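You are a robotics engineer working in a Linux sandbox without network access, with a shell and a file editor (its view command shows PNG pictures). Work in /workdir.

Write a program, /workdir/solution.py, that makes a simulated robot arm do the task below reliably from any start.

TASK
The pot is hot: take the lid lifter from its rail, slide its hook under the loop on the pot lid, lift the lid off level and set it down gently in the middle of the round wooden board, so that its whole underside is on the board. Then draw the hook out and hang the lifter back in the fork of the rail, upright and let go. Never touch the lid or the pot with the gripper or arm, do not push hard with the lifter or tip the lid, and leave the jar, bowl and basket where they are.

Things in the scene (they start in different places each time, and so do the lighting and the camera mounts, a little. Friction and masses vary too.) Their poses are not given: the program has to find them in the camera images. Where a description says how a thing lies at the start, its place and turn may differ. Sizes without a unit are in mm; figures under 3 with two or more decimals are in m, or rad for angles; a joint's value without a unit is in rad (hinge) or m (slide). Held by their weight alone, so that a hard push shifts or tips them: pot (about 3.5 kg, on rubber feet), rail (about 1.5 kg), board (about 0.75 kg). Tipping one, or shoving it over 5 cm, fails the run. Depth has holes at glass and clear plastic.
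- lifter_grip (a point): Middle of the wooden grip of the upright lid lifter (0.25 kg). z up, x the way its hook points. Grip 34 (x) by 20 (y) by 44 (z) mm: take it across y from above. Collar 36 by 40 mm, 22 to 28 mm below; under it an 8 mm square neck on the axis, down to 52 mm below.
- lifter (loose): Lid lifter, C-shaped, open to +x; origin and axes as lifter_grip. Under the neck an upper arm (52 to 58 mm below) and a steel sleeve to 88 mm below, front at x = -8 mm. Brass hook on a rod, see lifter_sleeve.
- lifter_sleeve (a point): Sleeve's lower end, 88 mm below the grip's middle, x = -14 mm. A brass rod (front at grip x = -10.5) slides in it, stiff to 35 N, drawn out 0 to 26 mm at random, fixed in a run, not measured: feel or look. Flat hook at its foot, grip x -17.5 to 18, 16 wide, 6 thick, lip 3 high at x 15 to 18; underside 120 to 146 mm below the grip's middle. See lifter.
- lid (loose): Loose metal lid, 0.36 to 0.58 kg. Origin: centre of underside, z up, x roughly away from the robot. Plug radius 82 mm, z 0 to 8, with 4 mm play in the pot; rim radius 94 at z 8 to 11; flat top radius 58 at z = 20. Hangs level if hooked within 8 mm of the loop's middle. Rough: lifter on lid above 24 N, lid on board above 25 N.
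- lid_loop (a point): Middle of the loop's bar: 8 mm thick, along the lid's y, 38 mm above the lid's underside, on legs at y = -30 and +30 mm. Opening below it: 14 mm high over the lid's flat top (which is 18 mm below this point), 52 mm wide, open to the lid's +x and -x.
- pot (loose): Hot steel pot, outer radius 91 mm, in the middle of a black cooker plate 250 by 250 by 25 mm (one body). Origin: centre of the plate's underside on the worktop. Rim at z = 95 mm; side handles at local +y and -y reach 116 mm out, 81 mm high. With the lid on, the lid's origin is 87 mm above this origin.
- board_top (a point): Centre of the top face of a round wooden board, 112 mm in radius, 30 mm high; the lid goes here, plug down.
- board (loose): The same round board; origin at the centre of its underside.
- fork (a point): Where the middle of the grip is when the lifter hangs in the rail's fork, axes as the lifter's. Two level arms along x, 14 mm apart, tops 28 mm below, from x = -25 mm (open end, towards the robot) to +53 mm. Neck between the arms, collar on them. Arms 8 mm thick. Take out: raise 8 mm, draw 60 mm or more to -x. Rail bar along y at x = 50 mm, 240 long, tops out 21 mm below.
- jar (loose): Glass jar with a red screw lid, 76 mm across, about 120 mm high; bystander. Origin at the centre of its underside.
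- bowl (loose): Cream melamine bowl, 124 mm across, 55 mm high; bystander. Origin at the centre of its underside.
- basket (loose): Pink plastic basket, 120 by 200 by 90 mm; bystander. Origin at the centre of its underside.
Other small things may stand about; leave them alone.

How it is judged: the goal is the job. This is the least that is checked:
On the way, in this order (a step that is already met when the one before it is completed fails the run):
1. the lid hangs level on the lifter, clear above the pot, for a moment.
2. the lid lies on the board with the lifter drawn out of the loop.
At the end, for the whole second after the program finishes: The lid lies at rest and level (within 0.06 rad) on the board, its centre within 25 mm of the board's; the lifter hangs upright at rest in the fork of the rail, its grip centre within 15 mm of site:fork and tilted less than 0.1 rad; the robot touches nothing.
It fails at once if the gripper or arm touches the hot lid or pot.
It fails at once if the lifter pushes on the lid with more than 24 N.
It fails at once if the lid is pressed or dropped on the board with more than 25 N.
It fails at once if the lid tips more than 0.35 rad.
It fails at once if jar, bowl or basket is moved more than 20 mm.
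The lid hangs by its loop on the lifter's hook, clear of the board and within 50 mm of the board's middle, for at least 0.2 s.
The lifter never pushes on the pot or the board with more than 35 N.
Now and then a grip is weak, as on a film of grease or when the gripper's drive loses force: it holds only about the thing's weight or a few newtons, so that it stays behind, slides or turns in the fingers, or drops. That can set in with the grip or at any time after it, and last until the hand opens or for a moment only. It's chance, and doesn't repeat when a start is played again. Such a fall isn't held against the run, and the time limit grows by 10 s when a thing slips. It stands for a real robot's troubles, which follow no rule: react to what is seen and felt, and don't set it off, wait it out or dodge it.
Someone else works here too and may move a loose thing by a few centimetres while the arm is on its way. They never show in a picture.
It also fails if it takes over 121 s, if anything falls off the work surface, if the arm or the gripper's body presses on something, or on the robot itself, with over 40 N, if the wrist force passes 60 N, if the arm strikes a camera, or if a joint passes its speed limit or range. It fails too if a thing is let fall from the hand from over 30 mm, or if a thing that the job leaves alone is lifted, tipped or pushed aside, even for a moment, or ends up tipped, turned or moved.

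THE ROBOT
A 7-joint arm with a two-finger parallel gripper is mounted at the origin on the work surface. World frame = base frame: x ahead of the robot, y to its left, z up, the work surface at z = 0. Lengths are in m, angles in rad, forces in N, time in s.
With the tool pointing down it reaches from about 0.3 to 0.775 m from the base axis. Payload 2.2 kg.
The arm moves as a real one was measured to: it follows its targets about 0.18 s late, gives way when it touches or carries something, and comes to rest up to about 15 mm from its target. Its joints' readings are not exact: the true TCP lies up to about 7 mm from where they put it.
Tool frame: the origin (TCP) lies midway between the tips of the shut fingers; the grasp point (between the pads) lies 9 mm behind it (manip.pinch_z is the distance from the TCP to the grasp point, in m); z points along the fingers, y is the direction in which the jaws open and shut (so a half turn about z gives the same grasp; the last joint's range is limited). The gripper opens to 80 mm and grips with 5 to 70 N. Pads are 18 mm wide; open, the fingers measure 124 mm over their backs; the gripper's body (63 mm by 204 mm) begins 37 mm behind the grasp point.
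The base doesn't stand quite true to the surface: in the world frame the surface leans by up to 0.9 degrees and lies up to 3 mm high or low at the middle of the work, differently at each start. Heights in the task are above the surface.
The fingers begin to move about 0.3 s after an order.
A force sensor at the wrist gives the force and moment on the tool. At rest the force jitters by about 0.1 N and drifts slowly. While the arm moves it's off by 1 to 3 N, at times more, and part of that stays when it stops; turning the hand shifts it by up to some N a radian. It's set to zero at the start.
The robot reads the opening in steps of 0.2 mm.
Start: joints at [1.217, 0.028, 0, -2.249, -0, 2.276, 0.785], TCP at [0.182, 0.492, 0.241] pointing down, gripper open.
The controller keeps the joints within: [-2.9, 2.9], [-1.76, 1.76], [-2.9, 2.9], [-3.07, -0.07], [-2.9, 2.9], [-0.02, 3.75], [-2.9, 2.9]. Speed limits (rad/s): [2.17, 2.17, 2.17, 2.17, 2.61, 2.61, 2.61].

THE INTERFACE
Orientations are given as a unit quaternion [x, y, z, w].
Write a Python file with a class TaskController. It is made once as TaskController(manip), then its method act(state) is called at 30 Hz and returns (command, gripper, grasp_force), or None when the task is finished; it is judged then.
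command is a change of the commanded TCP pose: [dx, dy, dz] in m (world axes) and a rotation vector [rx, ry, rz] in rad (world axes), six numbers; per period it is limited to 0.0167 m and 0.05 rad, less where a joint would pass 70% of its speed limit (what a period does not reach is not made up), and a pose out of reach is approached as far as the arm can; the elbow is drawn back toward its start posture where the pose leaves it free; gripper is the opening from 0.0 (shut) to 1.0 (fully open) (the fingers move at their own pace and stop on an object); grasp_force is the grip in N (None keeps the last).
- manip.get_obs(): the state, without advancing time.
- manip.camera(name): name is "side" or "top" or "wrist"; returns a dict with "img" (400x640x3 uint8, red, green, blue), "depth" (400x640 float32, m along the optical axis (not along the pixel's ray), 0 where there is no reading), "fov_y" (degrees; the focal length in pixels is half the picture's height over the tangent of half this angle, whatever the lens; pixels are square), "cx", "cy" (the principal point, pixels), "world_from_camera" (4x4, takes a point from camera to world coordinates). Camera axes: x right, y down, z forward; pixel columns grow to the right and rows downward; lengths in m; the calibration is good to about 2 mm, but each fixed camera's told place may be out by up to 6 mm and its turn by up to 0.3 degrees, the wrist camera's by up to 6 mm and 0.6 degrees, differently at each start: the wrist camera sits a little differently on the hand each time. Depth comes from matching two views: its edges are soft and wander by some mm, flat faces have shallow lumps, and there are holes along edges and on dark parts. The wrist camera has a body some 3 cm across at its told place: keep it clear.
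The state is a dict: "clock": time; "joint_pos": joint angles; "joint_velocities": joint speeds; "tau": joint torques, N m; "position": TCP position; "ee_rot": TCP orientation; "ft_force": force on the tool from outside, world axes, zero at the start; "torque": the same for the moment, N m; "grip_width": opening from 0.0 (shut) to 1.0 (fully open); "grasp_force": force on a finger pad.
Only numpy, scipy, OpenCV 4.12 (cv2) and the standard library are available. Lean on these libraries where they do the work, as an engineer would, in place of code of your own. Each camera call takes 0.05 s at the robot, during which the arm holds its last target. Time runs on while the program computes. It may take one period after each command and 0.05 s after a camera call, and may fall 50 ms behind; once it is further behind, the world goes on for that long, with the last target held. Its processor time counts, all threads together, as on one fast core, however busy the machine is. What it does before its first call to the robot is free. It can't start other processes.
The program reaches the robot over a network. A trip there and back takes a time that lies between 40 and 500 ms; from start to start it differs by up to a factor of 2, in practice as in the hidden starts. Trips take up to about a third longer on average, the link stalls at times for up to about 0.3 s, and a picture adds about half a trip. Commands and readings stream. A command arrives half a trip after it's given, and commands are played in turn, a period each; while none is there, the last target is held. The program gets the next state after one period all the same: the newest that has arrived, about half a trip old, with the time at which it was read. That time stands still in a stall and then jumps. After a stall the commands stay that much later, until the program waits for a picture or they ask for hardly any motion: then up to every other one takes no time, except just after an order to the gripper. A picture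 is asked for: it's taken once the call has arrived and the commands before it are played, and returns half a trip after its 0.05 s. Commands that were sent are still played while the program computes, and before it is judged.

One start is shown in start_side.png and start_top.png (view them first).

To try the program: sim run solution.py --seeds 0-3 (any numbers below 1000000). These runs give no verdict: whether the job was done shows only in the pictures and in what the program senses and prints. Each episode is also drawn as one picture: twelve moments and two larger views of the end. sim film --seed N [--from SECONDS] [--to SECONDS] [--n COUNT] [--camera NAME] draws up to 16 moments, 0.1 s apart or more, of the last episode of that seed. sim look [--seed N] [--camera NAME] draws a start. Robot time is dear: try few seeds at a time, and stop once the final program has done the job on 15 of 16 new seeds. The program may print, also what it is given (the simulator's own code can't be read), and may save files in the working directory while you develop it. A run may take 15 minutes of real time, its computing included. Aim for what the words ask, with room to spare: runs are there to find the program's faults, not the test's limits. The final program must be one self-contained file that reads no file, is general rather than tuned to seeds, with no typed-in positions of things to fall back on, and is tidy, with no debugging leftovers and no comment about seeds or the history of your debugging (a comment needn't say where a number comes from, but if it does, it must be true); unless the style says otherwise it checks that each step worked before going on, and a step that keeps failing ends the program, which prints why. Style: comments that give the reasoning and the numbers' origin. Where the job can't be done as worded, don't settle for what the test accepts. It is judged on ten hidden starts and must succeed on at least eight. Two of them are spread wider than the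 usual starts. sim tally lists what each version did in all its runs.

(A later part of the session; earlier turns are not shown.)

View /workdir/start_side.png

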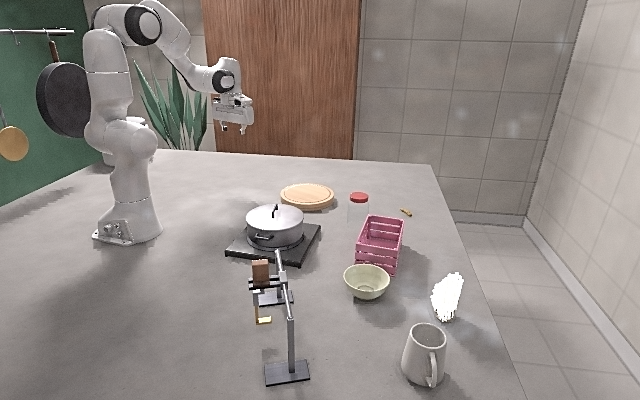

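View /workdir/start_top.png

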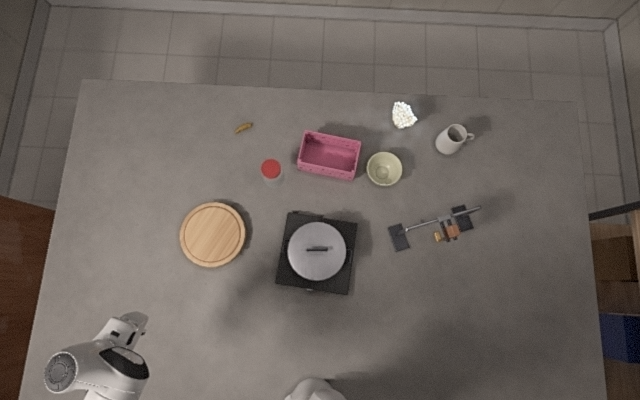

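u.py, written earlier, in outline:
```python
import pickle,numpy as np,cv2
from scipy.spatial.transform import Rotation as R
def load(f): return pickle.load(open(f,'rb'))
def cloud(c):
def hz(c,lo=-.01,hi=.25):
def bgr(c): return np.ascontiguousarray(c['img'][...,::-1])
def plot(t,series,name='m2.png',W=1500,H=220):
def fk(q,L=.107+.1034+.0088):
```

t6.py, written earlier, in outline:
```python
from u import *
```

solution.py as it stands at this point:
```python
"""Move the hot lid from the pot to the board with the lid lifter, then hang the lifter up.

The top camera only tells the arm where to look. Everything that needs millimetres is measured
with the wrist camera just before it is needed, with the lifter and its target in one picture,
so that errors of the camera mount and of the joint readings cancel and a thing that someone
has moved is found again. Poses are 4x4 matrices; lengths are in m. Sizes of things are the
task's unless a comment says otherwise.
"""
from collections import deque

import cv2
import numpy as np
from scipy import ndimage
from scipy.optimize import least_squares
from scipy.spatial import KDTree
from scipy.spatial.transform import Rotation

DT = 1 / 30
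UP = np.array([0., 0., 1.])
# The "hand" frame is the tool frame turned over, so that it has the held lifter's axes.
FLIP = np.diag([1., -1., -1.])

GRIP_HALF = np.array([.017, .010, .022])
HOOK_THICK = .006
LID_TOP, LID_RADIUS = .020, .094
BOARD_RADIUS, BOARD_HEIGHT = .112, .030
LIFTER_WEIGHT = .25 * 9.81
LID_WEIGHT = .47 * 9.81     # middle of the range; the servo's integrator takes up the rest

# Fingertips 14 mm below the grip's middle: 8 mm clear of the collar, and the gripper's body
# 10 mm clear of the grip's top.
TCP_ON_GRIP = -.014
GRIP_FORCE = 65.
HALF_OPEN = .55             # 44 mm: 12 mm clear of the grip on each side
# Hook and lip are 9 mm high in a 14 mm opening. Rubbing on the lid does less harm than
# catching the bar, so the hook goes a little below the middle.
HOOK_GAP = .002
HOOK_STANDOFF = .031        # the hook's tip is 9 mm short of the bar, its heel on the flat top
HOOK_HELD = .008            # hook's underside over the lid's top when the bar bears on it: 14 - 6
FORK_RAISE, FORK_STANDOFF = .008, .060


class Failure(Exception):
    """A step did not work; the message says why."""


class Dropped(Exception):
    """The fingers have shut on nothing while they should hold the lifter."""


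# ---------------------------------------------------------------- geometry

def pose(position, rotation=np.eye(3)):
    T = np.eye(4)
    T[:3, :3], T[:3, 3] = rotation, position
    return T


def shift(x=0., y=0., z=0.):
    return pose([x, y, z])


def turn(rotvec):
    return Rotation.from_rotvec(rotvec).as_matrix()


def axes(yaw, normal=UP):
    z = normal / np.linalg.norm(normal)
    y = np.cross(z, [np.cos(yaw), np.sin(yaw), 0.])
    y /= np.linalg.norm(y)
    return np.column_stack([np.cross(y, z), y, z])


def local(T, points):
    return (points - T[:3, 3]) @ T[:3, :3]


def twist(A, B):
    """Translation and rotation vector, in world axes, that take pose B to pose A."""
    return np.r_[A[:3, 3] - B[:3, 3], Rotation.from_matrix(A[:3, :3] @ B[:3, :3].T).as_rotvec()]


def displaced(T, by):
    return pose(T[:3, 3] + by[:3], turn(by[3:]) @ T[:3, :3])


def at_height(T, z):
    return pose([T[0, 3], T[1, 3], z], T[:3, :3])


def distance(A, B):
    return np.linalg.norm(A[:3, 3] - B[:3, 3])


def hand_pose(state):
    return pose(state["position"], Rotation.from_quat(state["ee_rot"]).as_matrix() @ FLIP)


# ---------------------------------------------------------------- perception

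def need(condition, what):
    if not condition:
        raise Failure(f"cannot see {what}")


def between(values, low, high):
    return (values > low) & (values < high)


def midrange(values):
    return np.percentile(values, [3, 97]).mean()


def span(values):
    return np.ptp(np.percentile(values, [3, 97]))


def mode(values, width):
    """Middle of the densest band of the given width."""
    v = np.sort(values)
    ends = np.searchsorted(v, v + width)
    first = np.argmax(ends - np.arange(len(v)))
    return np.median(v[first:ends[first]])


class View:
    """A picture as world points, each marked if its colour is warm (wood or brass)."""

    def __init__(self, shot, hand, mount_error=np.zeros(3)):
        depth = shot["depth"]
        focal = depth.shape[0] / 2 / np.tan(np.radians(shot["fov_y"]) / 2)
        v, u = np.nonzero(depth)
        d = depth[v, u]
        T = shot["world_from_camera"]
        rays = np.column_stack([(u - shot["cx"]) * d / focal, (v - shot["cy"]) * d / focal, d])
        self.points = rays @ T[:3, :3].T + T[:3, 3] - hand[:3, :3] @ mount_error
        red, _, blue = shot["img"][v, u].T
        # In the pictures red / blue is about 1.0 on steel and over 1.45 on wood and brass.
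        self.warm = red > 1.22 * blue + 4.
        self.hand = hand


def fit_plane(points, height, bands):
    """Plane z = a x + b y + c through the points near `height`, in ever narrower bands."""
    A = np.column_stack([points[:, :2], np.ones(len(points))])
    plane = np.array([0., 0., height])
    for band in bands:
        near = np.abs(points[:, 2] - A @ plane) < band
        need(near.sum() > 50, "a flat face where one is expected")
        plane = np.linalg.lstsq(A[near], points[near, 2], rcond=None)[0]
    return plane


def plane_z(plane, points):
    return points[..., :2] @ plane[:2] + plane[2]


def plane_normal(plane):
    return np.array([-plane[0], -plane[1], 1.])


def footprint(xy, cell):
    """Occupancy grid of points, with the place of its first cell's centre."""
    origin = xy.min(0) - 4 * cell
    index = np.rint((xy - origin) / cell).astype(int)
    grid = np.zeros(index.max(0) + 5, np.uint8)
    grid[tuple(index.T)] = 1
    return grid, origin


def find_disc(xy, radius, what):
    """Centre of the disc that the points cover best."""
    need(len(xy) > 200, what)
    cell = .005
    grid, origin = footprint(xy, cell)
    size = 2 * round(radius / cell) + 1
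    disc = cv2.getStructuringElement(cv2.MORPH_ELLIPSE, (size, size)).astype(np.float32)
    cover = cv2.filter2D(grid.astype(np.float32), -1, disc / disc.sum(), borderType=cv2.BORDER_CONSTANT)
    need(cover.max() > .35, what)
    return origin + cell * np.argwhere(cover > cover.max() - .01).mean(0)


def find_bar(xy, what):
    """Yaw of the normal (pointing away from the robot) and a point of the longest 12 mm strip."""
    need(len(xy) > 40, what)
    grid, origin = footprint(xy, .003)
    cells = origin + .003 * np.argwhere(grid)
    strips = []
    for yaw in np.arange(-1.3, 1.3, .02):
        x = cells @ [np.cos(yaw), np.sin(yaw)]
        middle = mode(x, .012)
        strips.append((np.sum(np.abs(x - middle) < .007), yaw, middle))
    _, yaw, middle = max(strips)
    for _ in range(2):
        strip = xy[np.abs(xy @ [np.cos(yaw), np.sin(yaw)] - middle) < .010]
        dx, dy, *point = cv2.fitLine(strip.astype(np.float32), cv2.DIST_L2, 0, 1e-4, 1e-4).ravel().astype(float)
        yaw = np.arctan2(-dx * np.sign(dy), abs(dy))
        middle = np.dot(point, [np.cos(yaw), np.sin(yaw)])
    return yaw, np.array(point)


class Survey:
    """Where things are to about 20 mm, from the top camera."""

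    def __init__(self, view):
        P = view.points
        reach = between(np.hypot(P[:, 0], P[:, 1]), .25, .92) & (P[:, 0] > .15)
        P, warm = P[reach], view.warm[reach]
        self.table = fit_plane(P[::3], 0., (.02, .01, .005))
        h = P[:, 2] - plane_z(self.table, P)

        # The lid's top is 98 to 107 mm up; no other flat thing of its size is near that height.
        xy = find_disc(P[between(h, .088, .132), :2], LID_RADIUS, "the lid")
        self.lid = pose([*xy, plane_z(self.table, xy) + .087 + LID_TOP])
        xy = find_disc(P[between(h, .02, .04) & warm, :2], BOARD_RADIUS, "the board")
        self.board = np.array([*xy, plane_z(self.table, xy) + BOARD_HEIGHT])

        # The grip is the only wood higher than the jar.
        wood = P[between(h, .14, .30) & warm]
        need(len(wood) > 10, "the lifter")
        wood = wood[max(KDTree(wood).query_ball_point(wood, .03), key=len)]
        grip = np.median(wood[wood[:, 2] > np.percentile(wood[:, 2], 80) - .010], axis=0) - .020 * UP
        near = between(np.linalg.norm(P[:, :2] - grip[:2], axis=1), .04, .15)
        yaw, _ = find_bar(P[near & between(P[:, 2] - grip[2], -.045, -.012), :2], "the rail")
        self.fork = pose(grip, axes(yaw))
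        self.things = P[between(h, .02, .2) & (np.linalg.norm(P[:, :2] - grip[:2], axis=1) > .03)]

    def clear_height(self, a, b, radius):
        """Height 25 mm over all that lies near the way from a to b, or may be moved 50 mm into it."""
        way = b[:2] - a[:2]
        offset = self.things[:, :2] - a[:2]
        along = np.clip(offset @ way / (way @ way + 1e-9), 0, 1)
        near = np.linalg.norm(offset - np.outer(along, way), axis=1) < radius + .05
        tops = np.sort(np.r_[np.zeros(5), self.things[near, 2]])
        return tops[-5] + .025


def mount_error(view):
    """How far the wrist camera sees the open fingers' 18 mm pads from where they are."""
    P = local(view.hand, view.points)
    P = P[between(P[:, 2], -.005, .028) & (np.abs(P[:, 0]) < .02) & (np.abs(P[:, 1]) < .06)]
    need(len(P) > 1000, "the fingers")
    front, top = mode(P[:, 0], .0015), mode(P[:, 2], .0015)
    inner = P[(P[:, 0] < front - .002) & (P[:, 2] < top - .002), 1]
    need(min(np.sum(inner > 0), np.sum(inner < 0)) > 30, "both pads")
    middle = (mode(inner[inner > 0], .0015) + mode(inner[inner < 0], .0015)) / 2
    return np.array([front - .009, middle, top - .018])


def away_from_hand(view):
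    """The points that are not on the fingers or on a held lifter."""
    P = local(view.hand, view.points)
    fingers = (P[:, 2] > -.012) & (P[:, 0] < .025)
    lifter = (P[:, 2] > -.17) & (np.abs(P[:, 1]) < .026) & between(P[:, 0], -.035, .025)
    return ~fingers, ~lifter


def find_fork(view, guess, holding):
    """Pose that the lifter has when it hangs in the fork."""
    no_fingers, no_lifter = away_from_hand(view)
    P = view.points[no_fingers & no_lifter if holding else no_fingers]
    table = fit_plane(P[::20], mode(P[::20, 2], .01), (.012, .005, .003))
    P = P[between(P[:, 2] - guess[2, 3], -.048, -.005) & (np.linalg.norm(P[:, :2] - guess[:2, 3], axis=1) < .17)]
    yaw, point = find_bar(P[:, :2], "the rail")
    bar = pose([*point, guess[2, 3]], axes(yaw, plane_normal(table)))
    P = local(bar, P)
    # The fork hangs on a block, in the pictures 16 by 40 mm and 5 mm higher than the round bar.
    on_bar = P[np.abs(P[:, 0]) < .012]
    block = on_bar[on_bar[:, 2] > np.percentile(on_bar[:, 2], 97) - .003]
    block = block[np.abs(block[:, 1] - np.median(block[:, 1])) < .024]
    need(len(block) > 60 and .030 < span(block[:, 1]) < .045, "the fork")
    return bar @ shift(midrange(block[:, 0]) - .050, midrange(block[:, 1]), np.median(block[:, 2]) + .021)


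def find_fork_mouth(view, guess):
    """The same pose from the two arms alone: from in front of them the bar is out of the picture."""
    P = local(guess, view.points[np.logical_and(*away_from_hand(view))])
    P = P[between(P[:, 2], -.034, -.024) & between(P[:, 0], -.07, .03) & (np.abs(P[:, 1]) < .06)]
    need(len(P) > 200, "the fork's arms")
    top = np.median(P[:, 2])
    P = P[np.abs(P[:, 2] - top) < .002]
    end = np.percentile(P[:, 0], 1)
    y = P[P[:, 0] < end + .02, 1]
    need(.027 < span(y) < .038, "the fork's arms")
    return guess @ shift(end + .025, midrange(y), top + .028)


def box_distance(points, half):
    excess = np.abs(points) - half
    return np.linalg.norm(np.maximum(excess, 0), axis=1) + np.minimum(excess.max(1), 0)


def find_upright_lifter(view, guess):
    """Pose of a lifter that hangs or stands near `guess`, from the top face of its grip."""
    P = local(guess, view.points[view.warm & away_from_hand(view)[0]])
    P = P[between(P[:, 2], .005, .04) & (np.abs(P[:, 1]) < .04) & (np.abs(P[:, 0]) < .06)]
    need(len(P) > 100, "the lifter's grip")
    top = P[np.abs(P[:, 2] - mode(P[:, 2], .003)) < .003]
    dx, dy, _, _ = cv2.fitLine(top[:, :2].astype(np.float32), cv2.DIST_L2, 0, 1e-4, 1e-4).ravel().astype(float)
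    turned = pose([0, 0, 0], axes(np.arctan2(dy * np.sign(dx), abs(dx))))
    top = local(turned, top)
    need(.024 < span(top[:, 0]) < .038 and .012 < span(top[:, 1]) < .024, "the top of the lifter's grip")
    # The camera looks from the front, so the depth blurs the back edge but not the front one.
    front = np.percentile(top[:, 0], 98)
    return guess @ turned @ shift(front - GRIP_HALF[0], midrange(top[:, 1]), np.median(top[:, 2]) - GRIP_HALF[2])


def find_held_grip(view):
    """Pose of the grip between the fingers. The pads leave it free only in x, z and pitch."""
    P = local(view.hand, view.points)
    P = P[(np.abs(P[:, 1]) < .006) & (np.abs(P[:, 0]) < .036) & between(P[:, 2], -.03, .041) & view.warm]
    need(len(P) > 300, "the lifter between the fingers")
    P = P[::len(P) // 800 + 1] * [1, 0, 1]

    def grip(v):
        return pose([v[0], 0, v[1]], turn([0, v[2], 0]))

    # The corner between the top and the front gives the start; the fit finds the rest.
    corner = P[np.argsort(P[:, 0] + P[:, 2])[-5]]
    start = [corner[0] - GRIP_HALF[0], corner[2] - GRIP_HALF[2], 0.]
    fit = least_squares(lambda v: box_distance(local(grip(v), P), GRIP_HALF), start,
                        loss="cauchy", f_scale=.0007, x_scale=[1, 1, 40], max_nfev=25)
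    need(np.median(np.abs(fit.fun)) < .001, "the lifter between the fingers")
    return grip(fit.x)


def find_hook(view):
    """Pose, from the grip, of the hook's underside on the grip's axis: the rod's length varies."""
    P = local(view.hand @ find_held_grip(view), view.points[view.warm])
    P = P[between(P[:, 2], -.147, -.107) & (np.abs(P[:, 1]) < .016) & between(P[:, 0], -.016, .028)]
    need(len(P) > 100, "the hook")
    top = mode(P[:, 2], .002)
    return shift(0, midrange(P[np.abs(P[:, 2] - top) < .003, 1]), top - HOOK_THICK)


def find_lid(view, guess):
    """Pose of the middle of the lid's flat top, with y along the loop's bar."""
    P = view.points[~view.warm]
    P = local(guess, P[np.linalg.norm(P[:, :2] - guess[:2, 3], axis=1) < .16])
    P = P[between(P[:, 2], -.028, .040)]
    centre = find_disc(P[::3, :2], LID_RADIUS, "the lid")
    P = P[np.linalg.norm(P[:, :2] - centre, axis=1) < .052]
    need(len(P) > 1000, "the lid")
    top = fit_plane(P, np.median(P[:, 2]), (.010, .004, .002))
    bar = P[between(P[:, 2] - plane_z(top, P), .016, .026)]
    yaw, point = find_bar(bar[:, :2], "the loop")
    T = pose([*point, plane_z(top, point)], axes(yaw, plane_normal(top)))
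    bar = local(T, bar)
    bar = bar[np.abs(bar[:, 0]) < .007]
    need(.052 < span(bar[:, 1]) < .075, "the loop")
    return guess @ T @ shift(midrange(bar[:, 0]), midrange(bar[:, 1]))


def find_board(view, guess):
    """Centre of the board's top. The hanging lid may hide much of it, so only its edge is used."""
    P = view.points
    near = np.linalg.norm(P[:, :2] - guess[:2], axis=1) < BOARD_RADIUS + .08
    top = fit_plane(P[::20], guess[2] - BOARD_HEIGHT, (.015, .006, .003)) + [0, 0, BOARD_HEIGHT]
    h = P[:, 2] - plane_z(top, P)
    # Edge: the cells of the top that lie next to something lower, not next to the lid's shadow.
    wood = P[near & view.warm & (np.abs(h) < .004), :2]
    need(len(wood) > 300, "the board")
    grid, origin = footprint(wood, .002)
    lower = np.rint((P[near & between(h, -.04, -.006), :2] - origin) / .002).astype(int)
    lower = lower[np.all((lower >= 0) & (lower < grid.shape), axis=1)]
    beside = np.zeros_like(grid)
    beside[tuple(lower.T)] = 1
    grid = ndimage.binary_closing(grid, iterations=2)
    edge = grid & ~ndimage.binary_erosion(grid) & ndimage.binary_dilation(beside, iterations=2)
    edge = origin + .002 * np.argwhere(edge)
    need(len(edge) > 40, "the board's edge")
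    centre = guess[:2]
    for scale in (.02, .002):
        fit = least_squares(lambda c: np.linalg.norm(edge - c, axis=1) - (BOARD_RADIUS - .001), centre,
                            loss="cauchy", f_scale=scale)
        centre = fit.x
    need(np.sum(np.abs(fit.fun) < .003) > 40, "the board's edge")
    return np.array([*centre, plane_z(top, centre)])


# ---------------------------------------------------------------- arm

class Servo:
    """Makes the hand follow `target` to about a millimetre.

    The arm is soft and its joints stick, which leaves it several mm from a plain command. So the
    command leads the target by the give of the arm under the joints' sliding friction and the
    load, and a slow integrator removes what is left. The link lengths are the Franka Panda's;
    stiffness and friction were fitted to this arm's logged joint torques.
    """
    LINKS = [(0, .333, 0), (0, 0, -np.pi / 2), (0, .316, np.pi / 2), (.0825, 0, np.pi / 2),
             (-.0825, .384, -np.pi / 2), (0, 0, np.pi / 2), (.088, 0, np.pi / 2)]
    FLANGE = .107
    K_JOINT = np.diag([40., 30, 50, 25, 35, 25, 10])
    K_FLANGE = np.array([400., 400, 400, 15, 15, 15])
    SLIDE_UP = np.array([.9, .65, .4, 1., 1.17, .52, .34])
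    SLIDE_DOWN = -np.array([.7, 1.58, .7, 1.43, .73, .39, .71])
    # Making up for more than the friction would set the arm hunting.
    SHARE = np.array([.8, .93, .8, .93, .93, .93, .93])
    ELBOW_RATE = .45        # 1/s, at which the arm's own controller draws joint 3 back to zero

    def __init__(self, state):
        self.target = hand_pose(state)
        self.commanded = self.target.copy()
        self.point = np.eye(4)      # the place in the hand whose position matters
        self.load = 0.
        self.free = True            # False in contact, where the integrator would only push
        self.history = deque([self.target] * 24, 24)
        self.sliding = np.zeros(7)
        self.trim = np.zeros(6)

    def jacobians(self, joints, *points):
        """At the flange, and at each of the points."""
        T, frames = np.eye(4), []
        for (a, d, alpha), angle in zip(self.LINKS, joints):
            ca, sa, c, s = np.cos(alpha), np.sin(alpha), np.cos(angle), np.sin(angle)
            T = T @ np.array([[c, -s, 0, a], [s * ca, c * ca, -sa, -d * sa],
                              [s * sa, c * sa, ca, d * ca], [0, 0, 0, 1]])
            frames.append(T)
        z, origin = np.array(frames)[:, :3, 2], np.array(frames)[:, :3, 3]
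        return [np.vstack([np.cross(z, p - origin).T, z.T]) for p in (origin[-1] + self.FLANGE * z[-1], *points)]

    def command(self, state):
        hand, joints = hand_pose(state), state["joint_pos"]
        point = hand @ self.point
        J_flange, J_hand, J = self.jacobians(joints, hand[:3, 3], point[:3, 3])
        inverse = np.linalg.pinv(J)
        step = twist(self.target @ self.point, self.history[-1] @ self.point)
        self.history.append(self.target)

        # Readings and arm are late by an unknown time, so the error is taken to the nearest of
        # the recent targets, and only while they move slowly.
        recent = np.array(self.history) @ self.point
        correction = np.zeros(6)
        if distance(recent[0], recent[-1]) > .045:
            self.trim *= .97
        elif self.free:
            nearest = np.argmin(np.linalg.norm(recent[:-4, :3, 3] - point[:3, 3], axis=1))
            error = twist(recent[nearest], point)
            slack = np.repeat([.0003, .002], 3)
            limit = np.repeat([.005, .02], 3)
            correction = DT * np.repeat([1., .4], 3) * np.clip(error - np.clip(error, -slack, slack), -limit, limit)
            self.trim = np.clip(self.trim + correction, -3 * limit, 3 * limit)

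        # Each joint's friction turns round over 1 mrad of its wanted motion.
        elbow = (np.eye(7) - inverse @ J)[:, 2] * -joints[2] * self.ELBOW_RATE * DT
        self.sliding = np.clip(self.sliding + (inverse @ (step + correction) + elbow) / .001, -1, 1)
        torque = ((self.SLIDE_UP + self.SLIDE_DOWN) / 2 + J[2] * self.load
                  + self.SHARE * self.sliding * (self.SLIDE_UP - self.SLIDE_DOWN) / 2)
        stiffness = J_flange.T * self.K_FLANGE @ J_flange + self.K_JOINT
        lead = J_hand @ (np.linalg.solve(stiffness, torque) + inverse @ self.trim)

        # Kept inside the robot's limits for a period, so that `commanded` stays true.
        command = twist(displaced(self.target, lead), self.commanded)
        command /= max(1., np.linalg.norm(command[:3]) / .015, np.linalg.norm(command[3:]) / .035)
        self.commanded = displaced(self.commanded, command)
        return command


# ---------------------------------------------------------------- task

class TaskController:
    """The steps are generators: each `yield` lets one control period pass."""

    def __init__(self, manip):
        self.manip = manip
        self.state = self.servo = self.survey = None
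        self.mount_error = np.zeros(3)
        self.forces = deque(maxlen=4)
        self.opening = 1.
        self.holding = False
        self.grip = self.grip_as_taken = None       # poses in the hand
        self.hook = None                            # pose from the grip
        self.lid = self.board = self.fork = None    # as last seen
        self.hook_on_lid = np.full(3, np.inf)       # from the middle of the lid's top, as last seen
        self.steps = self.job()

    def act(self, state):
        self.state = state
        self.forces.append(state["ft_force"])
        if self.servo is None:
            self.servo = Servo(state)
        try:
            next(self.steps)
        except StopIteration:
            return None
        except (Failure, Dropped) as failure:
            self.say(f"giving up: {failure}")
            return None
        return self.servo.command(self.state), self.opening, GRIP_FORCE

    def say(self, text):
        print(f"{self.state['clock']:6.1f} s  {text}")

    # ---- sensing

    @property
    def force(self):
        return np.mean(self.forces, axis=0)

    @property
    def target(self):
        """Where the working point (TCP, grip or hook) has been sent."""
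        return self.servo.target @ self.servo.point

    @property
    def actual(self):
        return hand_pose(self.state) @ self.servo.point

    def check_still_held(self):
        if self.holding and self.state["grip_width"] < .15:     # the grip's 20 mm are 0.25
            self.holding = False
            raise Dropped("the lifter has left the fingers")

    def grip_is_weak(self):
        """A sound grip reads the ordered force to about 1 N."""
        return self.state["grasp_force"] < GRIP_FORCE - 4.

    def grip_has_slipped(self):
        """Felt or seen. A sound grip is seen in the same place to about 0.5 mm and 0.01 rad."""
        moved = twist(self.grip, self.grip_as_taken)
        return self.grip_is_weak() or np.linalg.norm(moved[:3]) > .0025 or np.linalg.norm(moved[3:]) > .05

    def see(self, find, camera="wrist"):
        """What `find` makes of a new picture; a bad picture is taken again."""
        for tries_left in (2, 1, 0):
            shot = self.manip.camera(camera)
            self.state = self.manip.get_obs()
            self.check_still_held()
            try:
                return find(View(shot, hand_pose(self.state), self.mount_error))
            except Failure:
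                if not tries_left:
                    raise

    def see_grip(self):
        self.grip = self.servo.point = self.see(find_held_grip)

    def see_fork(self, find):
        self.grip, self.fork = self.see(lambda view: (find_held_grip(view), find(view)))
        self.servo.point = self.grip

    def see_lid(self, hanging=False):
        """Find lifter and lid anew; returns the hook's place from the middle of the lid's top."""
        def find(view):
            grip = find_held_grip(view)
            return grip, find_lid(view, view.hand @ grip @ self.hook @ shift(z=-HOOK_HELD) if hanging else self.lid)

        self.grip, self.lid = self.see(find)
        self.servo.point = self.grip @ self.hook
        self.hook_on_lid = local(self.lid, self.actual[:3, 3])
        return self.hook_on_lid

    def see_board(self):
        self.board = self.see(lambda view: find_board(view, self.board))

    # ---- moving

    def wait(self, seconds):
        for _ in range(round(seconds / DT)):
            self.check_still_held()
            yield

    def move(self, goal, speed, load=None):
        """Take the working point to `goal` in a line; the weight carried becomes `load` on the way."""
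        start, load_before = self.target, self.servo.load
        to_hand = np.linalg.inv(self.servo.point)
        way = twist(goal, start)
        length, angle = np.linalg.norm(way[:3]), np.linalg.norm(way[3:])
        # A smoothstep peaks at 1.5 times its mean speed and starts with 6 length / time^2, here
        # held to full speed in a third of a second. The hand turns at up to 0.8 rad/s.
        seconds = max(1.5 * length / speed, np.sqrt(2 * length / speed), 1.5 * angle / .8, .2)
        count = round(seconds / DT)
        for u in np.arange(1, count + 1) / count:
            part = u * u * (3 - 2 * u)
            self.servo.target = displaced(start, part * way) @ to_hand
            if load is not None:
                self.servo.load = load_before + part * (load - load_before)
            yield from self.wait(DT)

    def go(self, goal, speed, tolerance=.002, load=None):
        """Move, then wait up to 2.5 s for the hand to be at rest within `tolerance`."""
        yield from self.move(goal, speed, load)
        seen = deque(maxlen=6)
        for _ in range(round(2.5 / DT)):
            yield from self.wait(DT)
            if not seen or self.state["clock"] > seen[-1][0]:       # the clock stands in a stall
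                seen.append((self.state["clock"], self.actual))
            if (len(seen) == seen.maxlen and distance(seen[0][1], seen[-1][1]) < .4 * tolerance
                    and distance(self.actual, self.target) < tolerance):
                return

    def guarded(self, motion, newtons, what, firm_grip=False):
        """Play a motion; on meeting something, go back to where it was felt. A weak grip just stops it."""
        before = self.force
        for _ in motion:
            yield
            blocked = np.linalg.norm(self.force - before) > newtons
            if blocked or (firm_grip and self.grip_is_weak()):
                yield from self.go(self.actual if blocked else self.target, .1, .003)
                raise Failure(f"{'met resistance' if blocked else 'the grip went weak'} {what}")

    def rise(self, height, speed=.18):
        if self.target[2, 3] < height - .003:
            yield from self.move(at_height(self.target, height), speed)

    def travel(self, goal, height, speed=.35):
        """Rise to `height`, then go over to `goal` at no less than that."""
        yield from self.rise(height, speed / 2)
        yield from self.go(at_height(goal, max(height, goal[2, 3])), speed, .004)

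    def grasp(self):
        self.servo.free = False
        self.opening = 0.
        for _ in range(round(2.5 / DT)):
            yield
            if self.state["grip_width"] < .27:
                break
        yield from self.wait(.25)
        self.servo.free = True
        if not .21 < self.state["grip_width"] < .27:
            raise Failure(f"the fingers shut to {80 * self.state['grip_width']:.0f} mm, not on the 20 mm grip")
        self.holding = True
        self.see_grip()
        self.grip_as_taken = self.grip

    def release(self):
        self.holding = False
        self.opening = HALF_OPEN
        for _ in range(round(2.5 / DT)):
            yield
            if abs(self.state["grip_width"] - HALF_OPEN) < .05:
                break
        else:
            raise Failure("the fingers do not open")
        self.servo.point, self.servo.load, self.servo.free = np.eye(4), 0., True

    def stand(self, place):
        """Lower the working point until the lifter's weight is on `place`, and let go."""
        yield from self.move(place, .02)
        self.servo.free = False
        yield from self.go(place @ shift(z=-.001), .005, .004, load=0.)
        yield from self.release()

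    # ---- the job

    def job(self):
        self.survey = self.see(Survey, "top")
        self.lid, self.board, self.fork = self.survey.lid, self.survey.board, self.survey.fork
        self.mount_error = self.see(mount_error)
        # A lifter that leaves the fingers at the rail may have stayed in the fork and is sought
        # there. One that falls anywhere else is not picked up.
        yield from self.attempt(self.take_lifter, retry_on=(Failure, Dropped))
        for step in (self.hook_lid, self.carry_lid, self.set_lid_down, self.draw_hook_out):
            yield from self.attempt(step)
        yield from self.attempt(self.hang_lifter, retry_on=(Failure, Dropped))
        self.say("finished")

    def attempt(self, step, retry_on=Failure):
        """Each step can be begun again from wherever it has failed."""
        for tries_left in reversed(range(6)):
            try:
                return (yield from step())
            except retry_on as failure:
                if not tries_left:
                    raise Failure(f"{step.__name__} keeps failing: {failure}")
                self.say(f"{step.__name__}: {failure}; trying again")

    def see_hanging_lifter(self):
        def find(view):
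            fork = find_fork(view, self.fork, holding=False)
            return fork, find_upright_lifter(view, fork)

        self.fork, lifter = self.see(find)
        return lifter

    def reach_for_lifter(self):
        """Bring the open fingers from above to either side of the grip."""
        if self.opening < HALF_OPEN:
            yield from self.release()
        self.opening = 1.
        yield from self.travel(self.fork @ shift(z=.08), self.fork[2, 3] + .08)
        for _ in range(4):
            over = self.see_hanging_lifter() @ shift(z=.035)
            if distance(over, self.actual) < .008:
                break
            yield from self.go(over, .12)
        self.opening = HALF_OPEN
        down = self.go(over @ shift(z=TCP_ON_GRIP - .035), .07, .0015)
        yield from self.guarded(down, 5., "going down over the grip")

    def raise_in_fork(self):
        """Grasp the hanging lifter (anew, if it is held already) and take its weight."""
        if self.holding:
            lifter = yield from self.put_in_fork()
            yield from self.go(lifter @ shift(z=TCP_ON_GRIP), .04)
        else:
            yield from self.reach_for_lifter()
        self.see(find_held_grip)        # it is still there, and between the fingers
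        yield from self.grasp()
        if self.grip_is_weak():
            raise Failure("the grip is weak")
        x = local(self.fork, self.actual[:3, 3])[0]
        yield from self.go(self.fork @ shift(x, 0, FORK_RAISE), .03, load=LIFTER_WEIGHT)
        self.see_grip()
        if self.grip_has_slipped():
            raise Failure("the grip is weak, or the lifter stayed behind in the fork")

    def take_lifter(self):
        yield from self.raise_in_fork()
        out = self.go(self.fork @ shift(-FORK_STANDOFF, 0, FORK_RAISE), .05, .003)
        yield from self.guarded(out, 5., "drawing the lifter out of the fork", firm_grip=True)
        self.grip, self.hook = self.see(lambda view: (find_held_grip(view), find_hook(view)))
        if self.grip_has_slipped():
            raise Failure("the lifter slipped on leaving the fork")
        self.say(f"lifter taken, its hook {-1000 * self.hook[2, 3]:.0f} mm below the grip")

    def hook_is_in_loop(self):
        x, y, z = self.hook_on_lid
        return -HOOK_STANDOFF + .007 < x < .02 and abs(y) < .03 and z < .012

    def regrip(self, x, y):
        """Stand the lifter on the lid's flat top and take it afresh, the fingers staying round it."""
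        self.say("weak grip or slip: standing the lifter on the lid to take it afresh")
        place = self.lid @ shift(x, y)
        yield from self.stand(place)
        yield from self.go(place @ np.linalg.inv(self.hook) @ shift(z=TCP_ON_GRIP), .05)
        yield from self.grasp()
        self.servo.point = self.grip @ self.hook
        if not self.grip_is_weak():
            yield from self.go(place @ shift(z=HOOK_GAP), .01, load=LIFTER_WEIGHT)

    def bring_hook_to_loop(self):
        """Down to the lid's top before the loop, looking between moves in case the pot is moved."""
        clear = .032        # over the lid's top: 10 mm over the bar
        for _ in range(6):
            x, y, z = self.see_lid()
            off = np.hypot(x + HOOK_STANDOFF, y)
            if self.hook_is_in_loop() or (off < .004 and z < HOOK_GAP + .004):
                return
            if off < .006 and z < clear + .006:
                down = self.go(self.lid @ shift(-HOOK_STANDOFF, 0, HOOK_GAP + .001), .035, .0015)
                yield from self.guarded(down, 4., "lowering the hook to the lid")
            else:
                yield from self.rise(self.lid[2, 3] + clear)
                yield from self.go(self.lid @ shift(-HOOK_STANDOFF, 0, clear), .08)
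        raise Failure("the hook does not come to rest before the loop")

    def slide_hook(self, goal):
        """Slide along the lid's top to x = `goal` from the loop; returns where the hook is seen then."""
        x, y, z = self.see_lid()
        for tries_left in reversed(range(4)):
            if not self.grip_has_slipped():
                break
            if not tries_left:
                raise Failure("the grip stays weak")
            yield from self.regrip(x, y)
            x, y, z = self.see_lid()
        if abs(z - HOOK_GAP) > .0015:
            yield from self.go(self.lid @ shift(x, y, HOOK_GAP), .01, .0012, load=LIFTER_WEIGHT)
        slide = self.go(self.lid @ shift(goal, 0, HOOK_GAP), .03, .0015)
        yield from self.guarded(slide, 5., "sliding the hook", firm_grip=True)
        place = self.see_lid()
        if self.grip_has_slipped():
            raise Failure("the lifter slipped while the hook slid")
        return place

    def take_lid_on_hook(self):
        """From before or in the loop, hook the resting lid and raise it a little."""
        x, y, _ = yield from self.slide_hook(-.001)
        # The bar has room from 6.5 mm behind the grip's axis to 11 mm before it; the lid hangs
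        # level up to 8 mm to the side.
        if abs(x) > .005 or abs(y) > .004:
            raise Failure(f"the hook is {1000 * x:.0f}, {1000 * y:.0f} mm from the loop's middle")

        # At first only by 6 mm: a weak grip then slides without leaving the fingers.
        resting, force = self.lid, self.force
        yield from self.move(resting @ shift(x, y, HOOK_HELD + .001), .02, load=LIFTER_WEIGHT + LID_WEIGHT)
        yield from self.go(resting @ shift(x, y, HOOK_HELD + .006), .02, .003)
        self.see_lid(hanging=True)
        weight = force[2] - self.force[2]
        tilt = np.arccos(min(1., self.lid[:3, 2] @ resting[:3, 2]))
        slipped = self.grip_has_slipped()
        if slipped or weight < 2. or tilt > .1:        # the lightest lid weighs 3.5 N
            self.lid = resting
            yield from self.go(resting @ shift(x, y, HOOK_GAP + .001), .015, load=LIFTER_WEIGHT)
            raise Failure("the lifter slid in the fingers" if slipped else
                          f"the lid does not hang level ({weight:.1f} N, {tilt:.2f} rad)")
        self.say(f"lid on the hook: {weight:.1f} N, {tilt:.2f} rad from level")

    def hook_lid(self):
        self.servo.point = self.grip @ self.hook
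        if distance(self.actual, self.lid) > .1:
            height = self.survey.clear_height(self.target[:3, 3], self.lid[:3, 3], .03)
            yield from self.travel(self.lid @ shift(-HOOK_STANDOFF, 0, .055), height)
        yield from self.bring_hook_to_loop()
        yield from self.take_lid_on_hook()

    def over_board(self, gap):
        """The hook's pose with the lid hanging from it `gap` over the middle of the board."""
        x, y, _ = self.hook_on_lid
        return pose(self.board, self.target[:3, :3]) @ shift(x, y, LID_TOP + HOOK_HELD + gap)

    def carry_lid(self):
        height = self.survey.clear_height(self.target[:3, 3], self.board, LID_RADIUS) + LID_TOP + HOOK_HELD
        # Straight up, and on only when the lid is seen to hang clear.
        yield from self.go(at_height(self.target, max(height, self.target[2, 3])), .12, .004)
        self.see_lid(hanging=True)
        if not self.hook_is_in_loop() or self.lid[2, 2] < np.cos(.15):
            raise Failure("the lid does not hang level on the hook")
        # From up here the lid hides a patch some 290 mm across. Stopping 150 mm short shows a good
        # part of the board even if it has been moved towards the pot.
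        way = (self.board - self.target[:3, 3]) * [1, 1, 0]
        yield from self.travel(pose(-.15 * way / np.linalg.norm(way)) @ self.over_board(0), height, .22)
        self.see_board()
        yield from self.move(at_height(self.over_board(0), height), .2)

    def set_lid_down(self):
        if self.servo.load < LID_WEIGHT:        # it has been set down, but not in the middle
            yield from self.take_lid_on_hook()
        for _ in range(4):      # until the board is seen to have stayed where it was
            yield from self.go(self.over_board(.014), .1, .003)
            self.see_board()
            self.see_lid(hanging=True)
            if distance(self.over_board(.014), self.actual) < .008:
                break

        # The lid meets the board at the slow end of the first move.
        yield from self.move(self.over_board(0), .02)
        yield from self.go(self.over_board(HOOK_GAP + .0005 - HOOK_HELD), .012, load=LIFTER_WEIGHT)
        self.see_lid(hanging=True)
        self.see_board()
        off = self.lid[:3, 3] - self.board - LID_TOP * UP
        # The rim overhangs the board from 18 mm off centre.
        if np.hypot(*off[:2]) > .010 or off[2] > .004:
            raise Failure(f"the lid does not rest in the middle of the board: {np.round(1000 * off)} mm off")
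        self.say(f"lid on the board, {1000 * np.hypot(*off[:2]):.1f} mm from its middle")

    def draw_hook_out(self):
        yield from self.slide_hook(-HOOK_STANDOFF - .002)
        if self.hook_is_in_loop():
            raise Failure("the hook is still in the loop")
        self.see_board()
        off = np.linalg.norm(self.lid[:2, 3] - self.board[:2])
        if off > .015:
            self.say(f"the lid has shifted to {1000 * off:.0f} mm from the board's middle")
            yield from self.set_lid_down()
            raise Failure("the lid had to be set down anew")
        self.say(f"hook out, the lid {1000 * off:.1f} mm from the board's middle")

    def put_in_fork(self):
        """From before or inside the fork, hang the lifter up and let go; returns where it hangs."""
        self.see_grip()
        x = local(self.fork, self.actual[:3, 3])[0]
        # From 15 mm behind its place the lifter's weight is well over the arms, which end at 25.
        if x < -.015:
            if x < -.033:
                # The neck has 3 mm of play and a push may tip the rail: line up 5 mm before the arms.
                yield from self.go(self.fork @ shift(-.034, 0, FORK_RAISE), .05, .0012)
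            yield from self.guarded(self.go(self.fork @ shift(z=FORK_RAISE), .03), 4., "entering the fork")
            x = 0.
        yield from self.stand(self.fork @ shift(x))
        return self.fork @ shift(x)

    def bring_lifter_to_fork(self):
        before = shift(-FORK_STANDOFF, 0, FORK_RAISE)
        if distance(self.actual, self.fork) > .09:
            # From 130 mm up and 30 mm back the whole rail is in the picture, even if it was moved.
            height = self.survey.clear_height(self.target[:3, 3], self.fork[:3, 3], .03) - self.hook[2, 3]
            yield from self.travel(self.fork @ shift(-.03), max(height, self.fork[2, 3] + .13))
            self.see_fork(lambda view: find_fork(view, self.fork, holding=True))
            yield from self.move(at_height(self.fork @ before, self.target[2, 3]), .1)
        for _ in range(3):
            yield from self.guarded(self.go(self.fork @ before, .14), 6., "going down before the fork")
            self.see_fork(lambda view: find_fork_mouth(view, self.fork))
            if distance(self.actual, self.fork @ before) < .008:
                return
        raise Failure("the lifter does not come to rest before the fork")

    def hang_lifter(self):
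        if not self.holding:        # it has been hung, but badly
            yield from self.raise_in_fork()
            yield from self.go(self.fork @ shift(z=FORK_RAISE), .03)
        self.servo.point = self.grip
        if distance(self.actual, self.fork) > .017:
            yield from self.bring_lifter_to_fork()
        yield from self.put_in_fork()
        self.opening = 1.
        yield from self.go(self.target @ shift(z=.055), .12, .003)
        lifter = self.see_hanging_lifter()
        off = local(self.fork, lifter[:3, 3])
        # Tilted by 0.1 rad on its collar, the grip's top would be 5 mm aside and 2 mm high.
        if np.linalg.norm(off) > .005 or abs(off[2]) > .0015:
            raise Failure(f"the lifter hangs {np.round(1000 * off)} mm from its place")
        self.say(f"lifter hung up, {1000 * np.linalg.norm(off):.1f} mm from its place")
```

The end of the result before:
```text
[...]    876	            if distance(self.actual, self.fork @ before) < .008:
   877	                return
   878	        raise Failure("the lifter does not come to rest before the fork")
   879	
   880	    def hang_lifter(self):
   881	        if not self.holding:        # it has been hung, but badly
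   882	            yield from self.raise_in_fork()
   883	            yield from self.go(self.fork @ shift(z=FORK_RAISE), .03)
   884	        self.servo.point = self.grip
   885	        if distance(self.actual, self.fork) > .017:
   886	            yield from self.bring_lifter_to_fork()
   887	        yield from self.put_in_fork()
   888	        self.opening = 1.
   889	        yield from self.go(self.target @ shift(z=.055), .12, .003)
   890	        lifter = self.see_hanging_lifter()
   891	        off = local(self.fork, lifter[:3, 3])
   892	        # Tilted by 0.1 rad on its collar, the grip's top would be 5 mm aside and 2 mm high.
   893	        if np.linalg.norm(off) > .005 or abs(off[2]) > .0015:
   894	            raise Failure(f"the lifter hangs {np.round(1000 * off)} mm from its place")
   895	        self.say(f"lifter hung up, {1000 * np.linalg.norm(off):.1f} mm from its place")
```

```bash
cd /workdir; cat > t13.py <<'E'
from u import run,bgr
from solution import *
from t6 import scat
log,p=run('ab63');c=[c for c in p if 31<c['st']['clock']<32.5][0];v=View(c,hand_pose(c['st']),c['me']);print(c['board'],[q['board'] for q in p][-1])
P=v.points-c['board']
a=scat([P[v.warm&(abs(P[:,2])<.004)],P[between(P[:,2],-.04,-.006)],P[P[:,2]>.006]],[(-170,170),(-170,170),(-40,20)],2)
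b=bgr(c);cv2.imwrite('m.png',np.hstack([np.pad(b,((0,a.shape[0]-400),(0,0),(0,0))),a[:,:680]]))
E
python3 t13.py
```

View /workdir/m.png

```text
[0.4351 0.2309 0.0282] [0.416  0.2101 0.0349]
```

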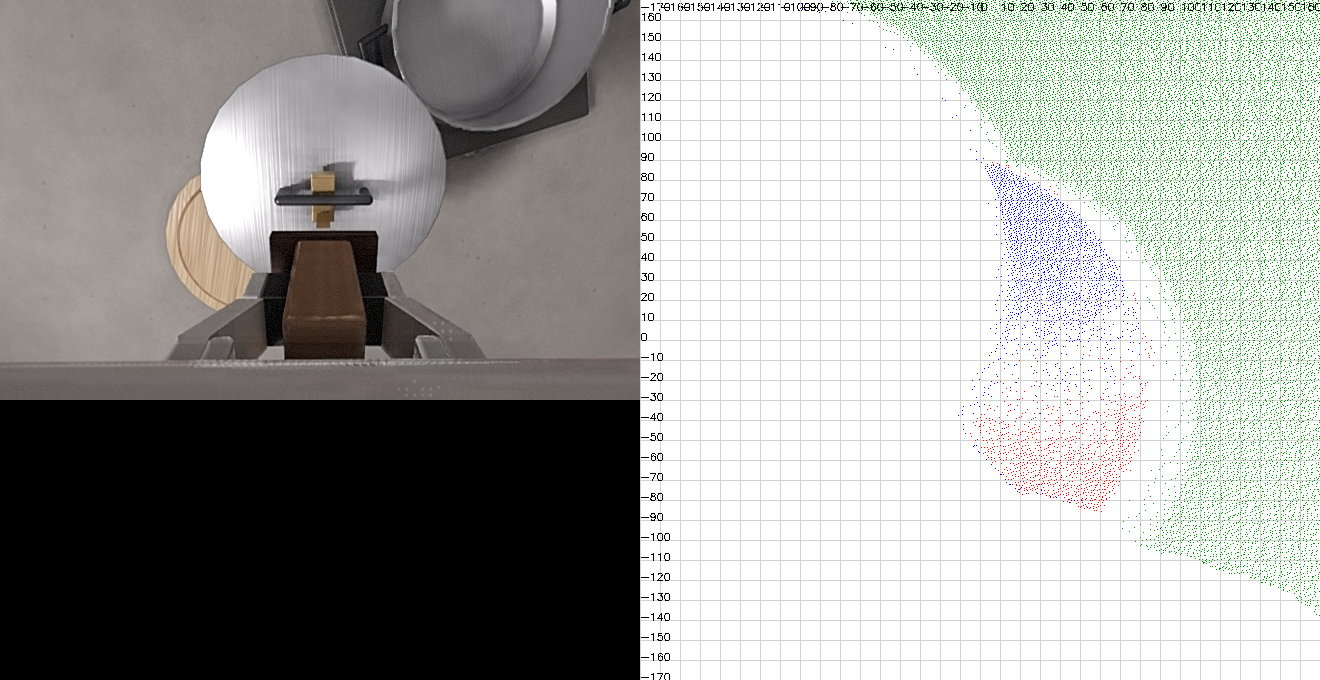

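```bash
cd /workdir; cp solution.py old.py; python3 - <<'E'
s=open('/workdir/solution.py').read()
def rep(a,b,new):
    global s
    i=s.index(a);j=s.index(b,i) if b else len(s);s=s[:i]+new+s[j:]
def sub(a,b):
    global s
    assert s.count(a)==1,a
    s=s.replace(a,b)
sub('''        self.hand = hand

''','''        self.hand = hand
        self.has_depth = depth != 0

    def image(self, marks):
        """A mask over the points as a mask over the picture."""
        image = np.zeros_like(self.has_depth)
        image[self.has_depth] = marks
        return image

''')
rep("    # Edge: the cells of the top","    need(len(edge) > 40",'''    # The true edge has the worktop next to it in the picture, not the lid. The two may be some
    # pixels apart, for the depth is soft and has holes there.
    wood = ndimage.binary_closing(view.image(near & view.warm & (np.abs(h) < .005)), iterations=2)
    by_worktop = ndimage.binary_dilation(view.image(h < -.012), iterations=5)
    edge = P[(wood & ~ndimage.binary_erosion(wood) & by_worktop)[view.has_depth] & (np.abs(h) < .005), :2]
''')
sub("(BOARD_RADIUS - .001), centre,\n                            loss=","BOARD_RADIUS + .002, centre,\n                            loss=")
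sub("    centre = guess[:2]\n    for scale","    centre = guess[:2]\n    # The soft depth takes about 2 mm off the radius.\n    for scale")
rep("    def carry_lid","    def set_lid_down",'''    def carry_lid(self):
        # From carrying height the lid hides a patch some 290 mm across. From 150 mm to one side
        # a good part of the board shows, even if it has been moved.
        side = np.copysign(.15, -local(self.target, self.board)[1])
        beside = self.over_board(0) @ shift(y=side)
        height = LID_TOP + HOOK_HELD + max(self.survey.clear_height(end, beside[:3, 3], LID_RADIUS)
                                           for end in (self.target[:3, 3], self.board))
        # Straight up, and on only when the lid is seen to hang clear.
        yield from self.go(at_height(self.target, max(height, self.target[2, 3])), .12, .004)
        self.see_lid(hanging=True)
        if not self.hook_is_in_loop() or self.lid[2, 2] < np.cos(.15):
            raise Failure("the lid does not hang level on the hook")
        yield from self.travel(beside, height, .22)
        self.see_board()
        yield from self.move(at_height(self.over_board(0), height), .2)

''')
# the grip's pose is known before the fingers shut, so a bad picture afterwards cannot leave it unset
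sub('''        self.holding = True
        self.see_grip()
        self.grip_as_taken = self.grip
''','''        self.holding = True
        self.grip_as_taken = shift(z=-TCP_ON_GRIP)      # stands if the picture fails
        self.see_grip()
        self.grip_as_taken = self.grip
''')
sub("a lifter that hangs or stands near `guess`","a lifter that hangs near `guess`")
sub('''    """The points that are not on the fingers or on a held lifter."""''','''    """Masks of the points that are not on the fingers, and not on a held lifter."""''')
sub('''            slack = np.repeat([.0003, .002], 3)
''','''            # Gains of 1/s (place) and 0.4/s (turn) stay calm with a lag of over half a second.
            slack = np.repeat([.0003, .002], 3)
''')
open('/workdir/solution.py','w').write(s)
E
cat > t14.py <<'E'
from u import run
import glob,old,time
from solution import *
np.set_printoptions(precision=1,suppress=True,linewidth=170)
rng=np.random.default_rng(0)
for f in sorted(glob.glob('d/r_*')):
    log,p=run(f[4:8]);o=[];b=p[-1]['board']
    for c in p[2:]:
        H=hand_pose(c['st'])
        if np.linalg.norm(H[:2,3]-b[:2])>.2: continue
        v=View(c,H,c['me']);a=rng.uniform(0,6.3)
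        try:
            r=find_board(v,b);r2=find_board(v,b+[.055*np.cos(a),.055*np.sin(a),.006]);o.append(f"{c['st']['clock']:.0f}:{(r-b)[:2]*1e3}"+('' if np.linalg.norm(r-r2)<.002 else f'!!{(r2-r)*1e3}'))
        except Failure as e: o.append(f"{c['st']['clock']:.0f}:FAIL")
    print(f,*o[:9])
E
OMP_NUM_THREADS=1 python3 t14.py
```

```text
d/r_0159.pkl 36:[-0.6 -3.8] 39:[ 0.4 -0.7] 40:[ 0.3 -0.7] 43:[ 0.3 -0.2] 43:[ 0.3 -0.1] 44:[ 0.2 -0.1] 50:[ 0.  -0.1] 50:[ 0.2 -0. ]
d/r_4a8b.pkl
d/r_62ba.pkl 32:[ 21.2 -18.5] 35:[ 0.3 -0.9] 35:[ 0.2 -0.8] 37:[ 1.  -0.6] 37:[ 0.9 -0.5] 40:[ 1.1 -0. ] 41:[0.9 0.1] 41:[ 0.9 -0. ] 45:[0.5 0. ]
d/r_7f6d.pkl 32:FAIL
d/r_8133.pkl 31:[ 0.7 -4. ]!![-0.3  0.4  2.6] 34:[ 0.5 -1.1]!![-0.5  0.6  4.2] 34:[ 0.3 -1.1]!![-0.3  0.7  4.3] 37:[ 0.2 -0.5]!![-0.2  0.4  3.3] 38:[ 0.2 -0.5]!![-0.2  0.4  3.2] 38:[ 0.1 -0.5]!![-0.1  0.4  3.1] 42:[0.3 0.2]!![0.1 0.2 3.7] 42:[0.4 0. ]!![-0.1  0.3  3.3]
d/r_886c.pkl 62:[ 1.  -3.6] 65:[ 0.5 -1.1] 66:[ 0.5 -1.1] 69:[ 0.5 -0.7] 70:[ 0.4 -0.6] 70:[ 0.5 -0.6] 74:[ 0.6 -0.4] 76:[ 0.5 -0.6] 79:[ 0.5 -0.2]
d/r_aa6e.pkl 35:[-30.  -19.4] 38:[ 0.8 -0.5] 39:[ 0.7 -0.5] 41:[ 1.1 -0.7] 42:[ 1.1 -0.5] 45:[0.8 0. ] 45:[0.8 0. ] 46:[ 0.8 -0.1] 49:[0.6 0. ]
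d/r_ab63.pkl 31:[ 1.4 -6. ] 32:[ 1.3 -6. ] 32:[ 1.3 -5.9] 33:[ 1.3 -6. ] 34:[ 0.9 -5.4] 35:[ 0.8 -5.2] 35:[ 0.8 -5.4] 36:[ 0.7 -5.3] 36:[ 0.6 -5.2]
d/r_c841.pkl 30:[ 1.2 -3.9] 33:[ 0.7 -1.2] 33:[ 0.7 -1. ] 37:[ 0.3 -0.9] 37:[ 0.3 -1. ] 37:[ 0.3 -1. ] 41:[ 0.6 -0.6] 41:[ 0.7 -0.6]
d/r_d0db.pkl 32:[ 2.4 -3.2] 35:[ 1.  -0.4] 35:[ 0.9 -0.3] 38:[ 0.7 -0.3] 39:[ 0.7 -0.3] 39:[ 0.8 -0.3] 43:[ 0.4 -0. ] 43:[ 0.4 -0. ]
d/r_e5cd.pkl 35:[ 0.8 -2.4] 38:[ 0.6 -0.5] 39:[ 0.6 -0.5] 43:[ 0.6 -0.2] 43:[ 0.6 -0.1] 44:[ 0.6 -0. ] 48:[ 0.4 -0. ] 48:[ 0.5 -0.1]
d/r_ecf3.pkl 35:[-15.6   0.5] 38:[ 2.  -0.4] 38:[ 2.  -0.3] 40:[ 2.1 -0.6] 41:[ 2.  -0.5] 44:[ 1.3 -0.6] 44:[ 1.3 -0.5] 45:[ 1.3 -0.4] 47:[ 0.7 -0. ]
d/r_fe13.pkl 58:[-18.1 -18.9] 61:[1.3 0.6] 62:[1.3 0.6] 64:[1.4 0.1] 64:[ 1.5 -0. ] 67:[ 0.6 -0.1] 68:[0.6 0. ] 68:[ 0.7 -0. ] 71:[0.3 0.5]
```

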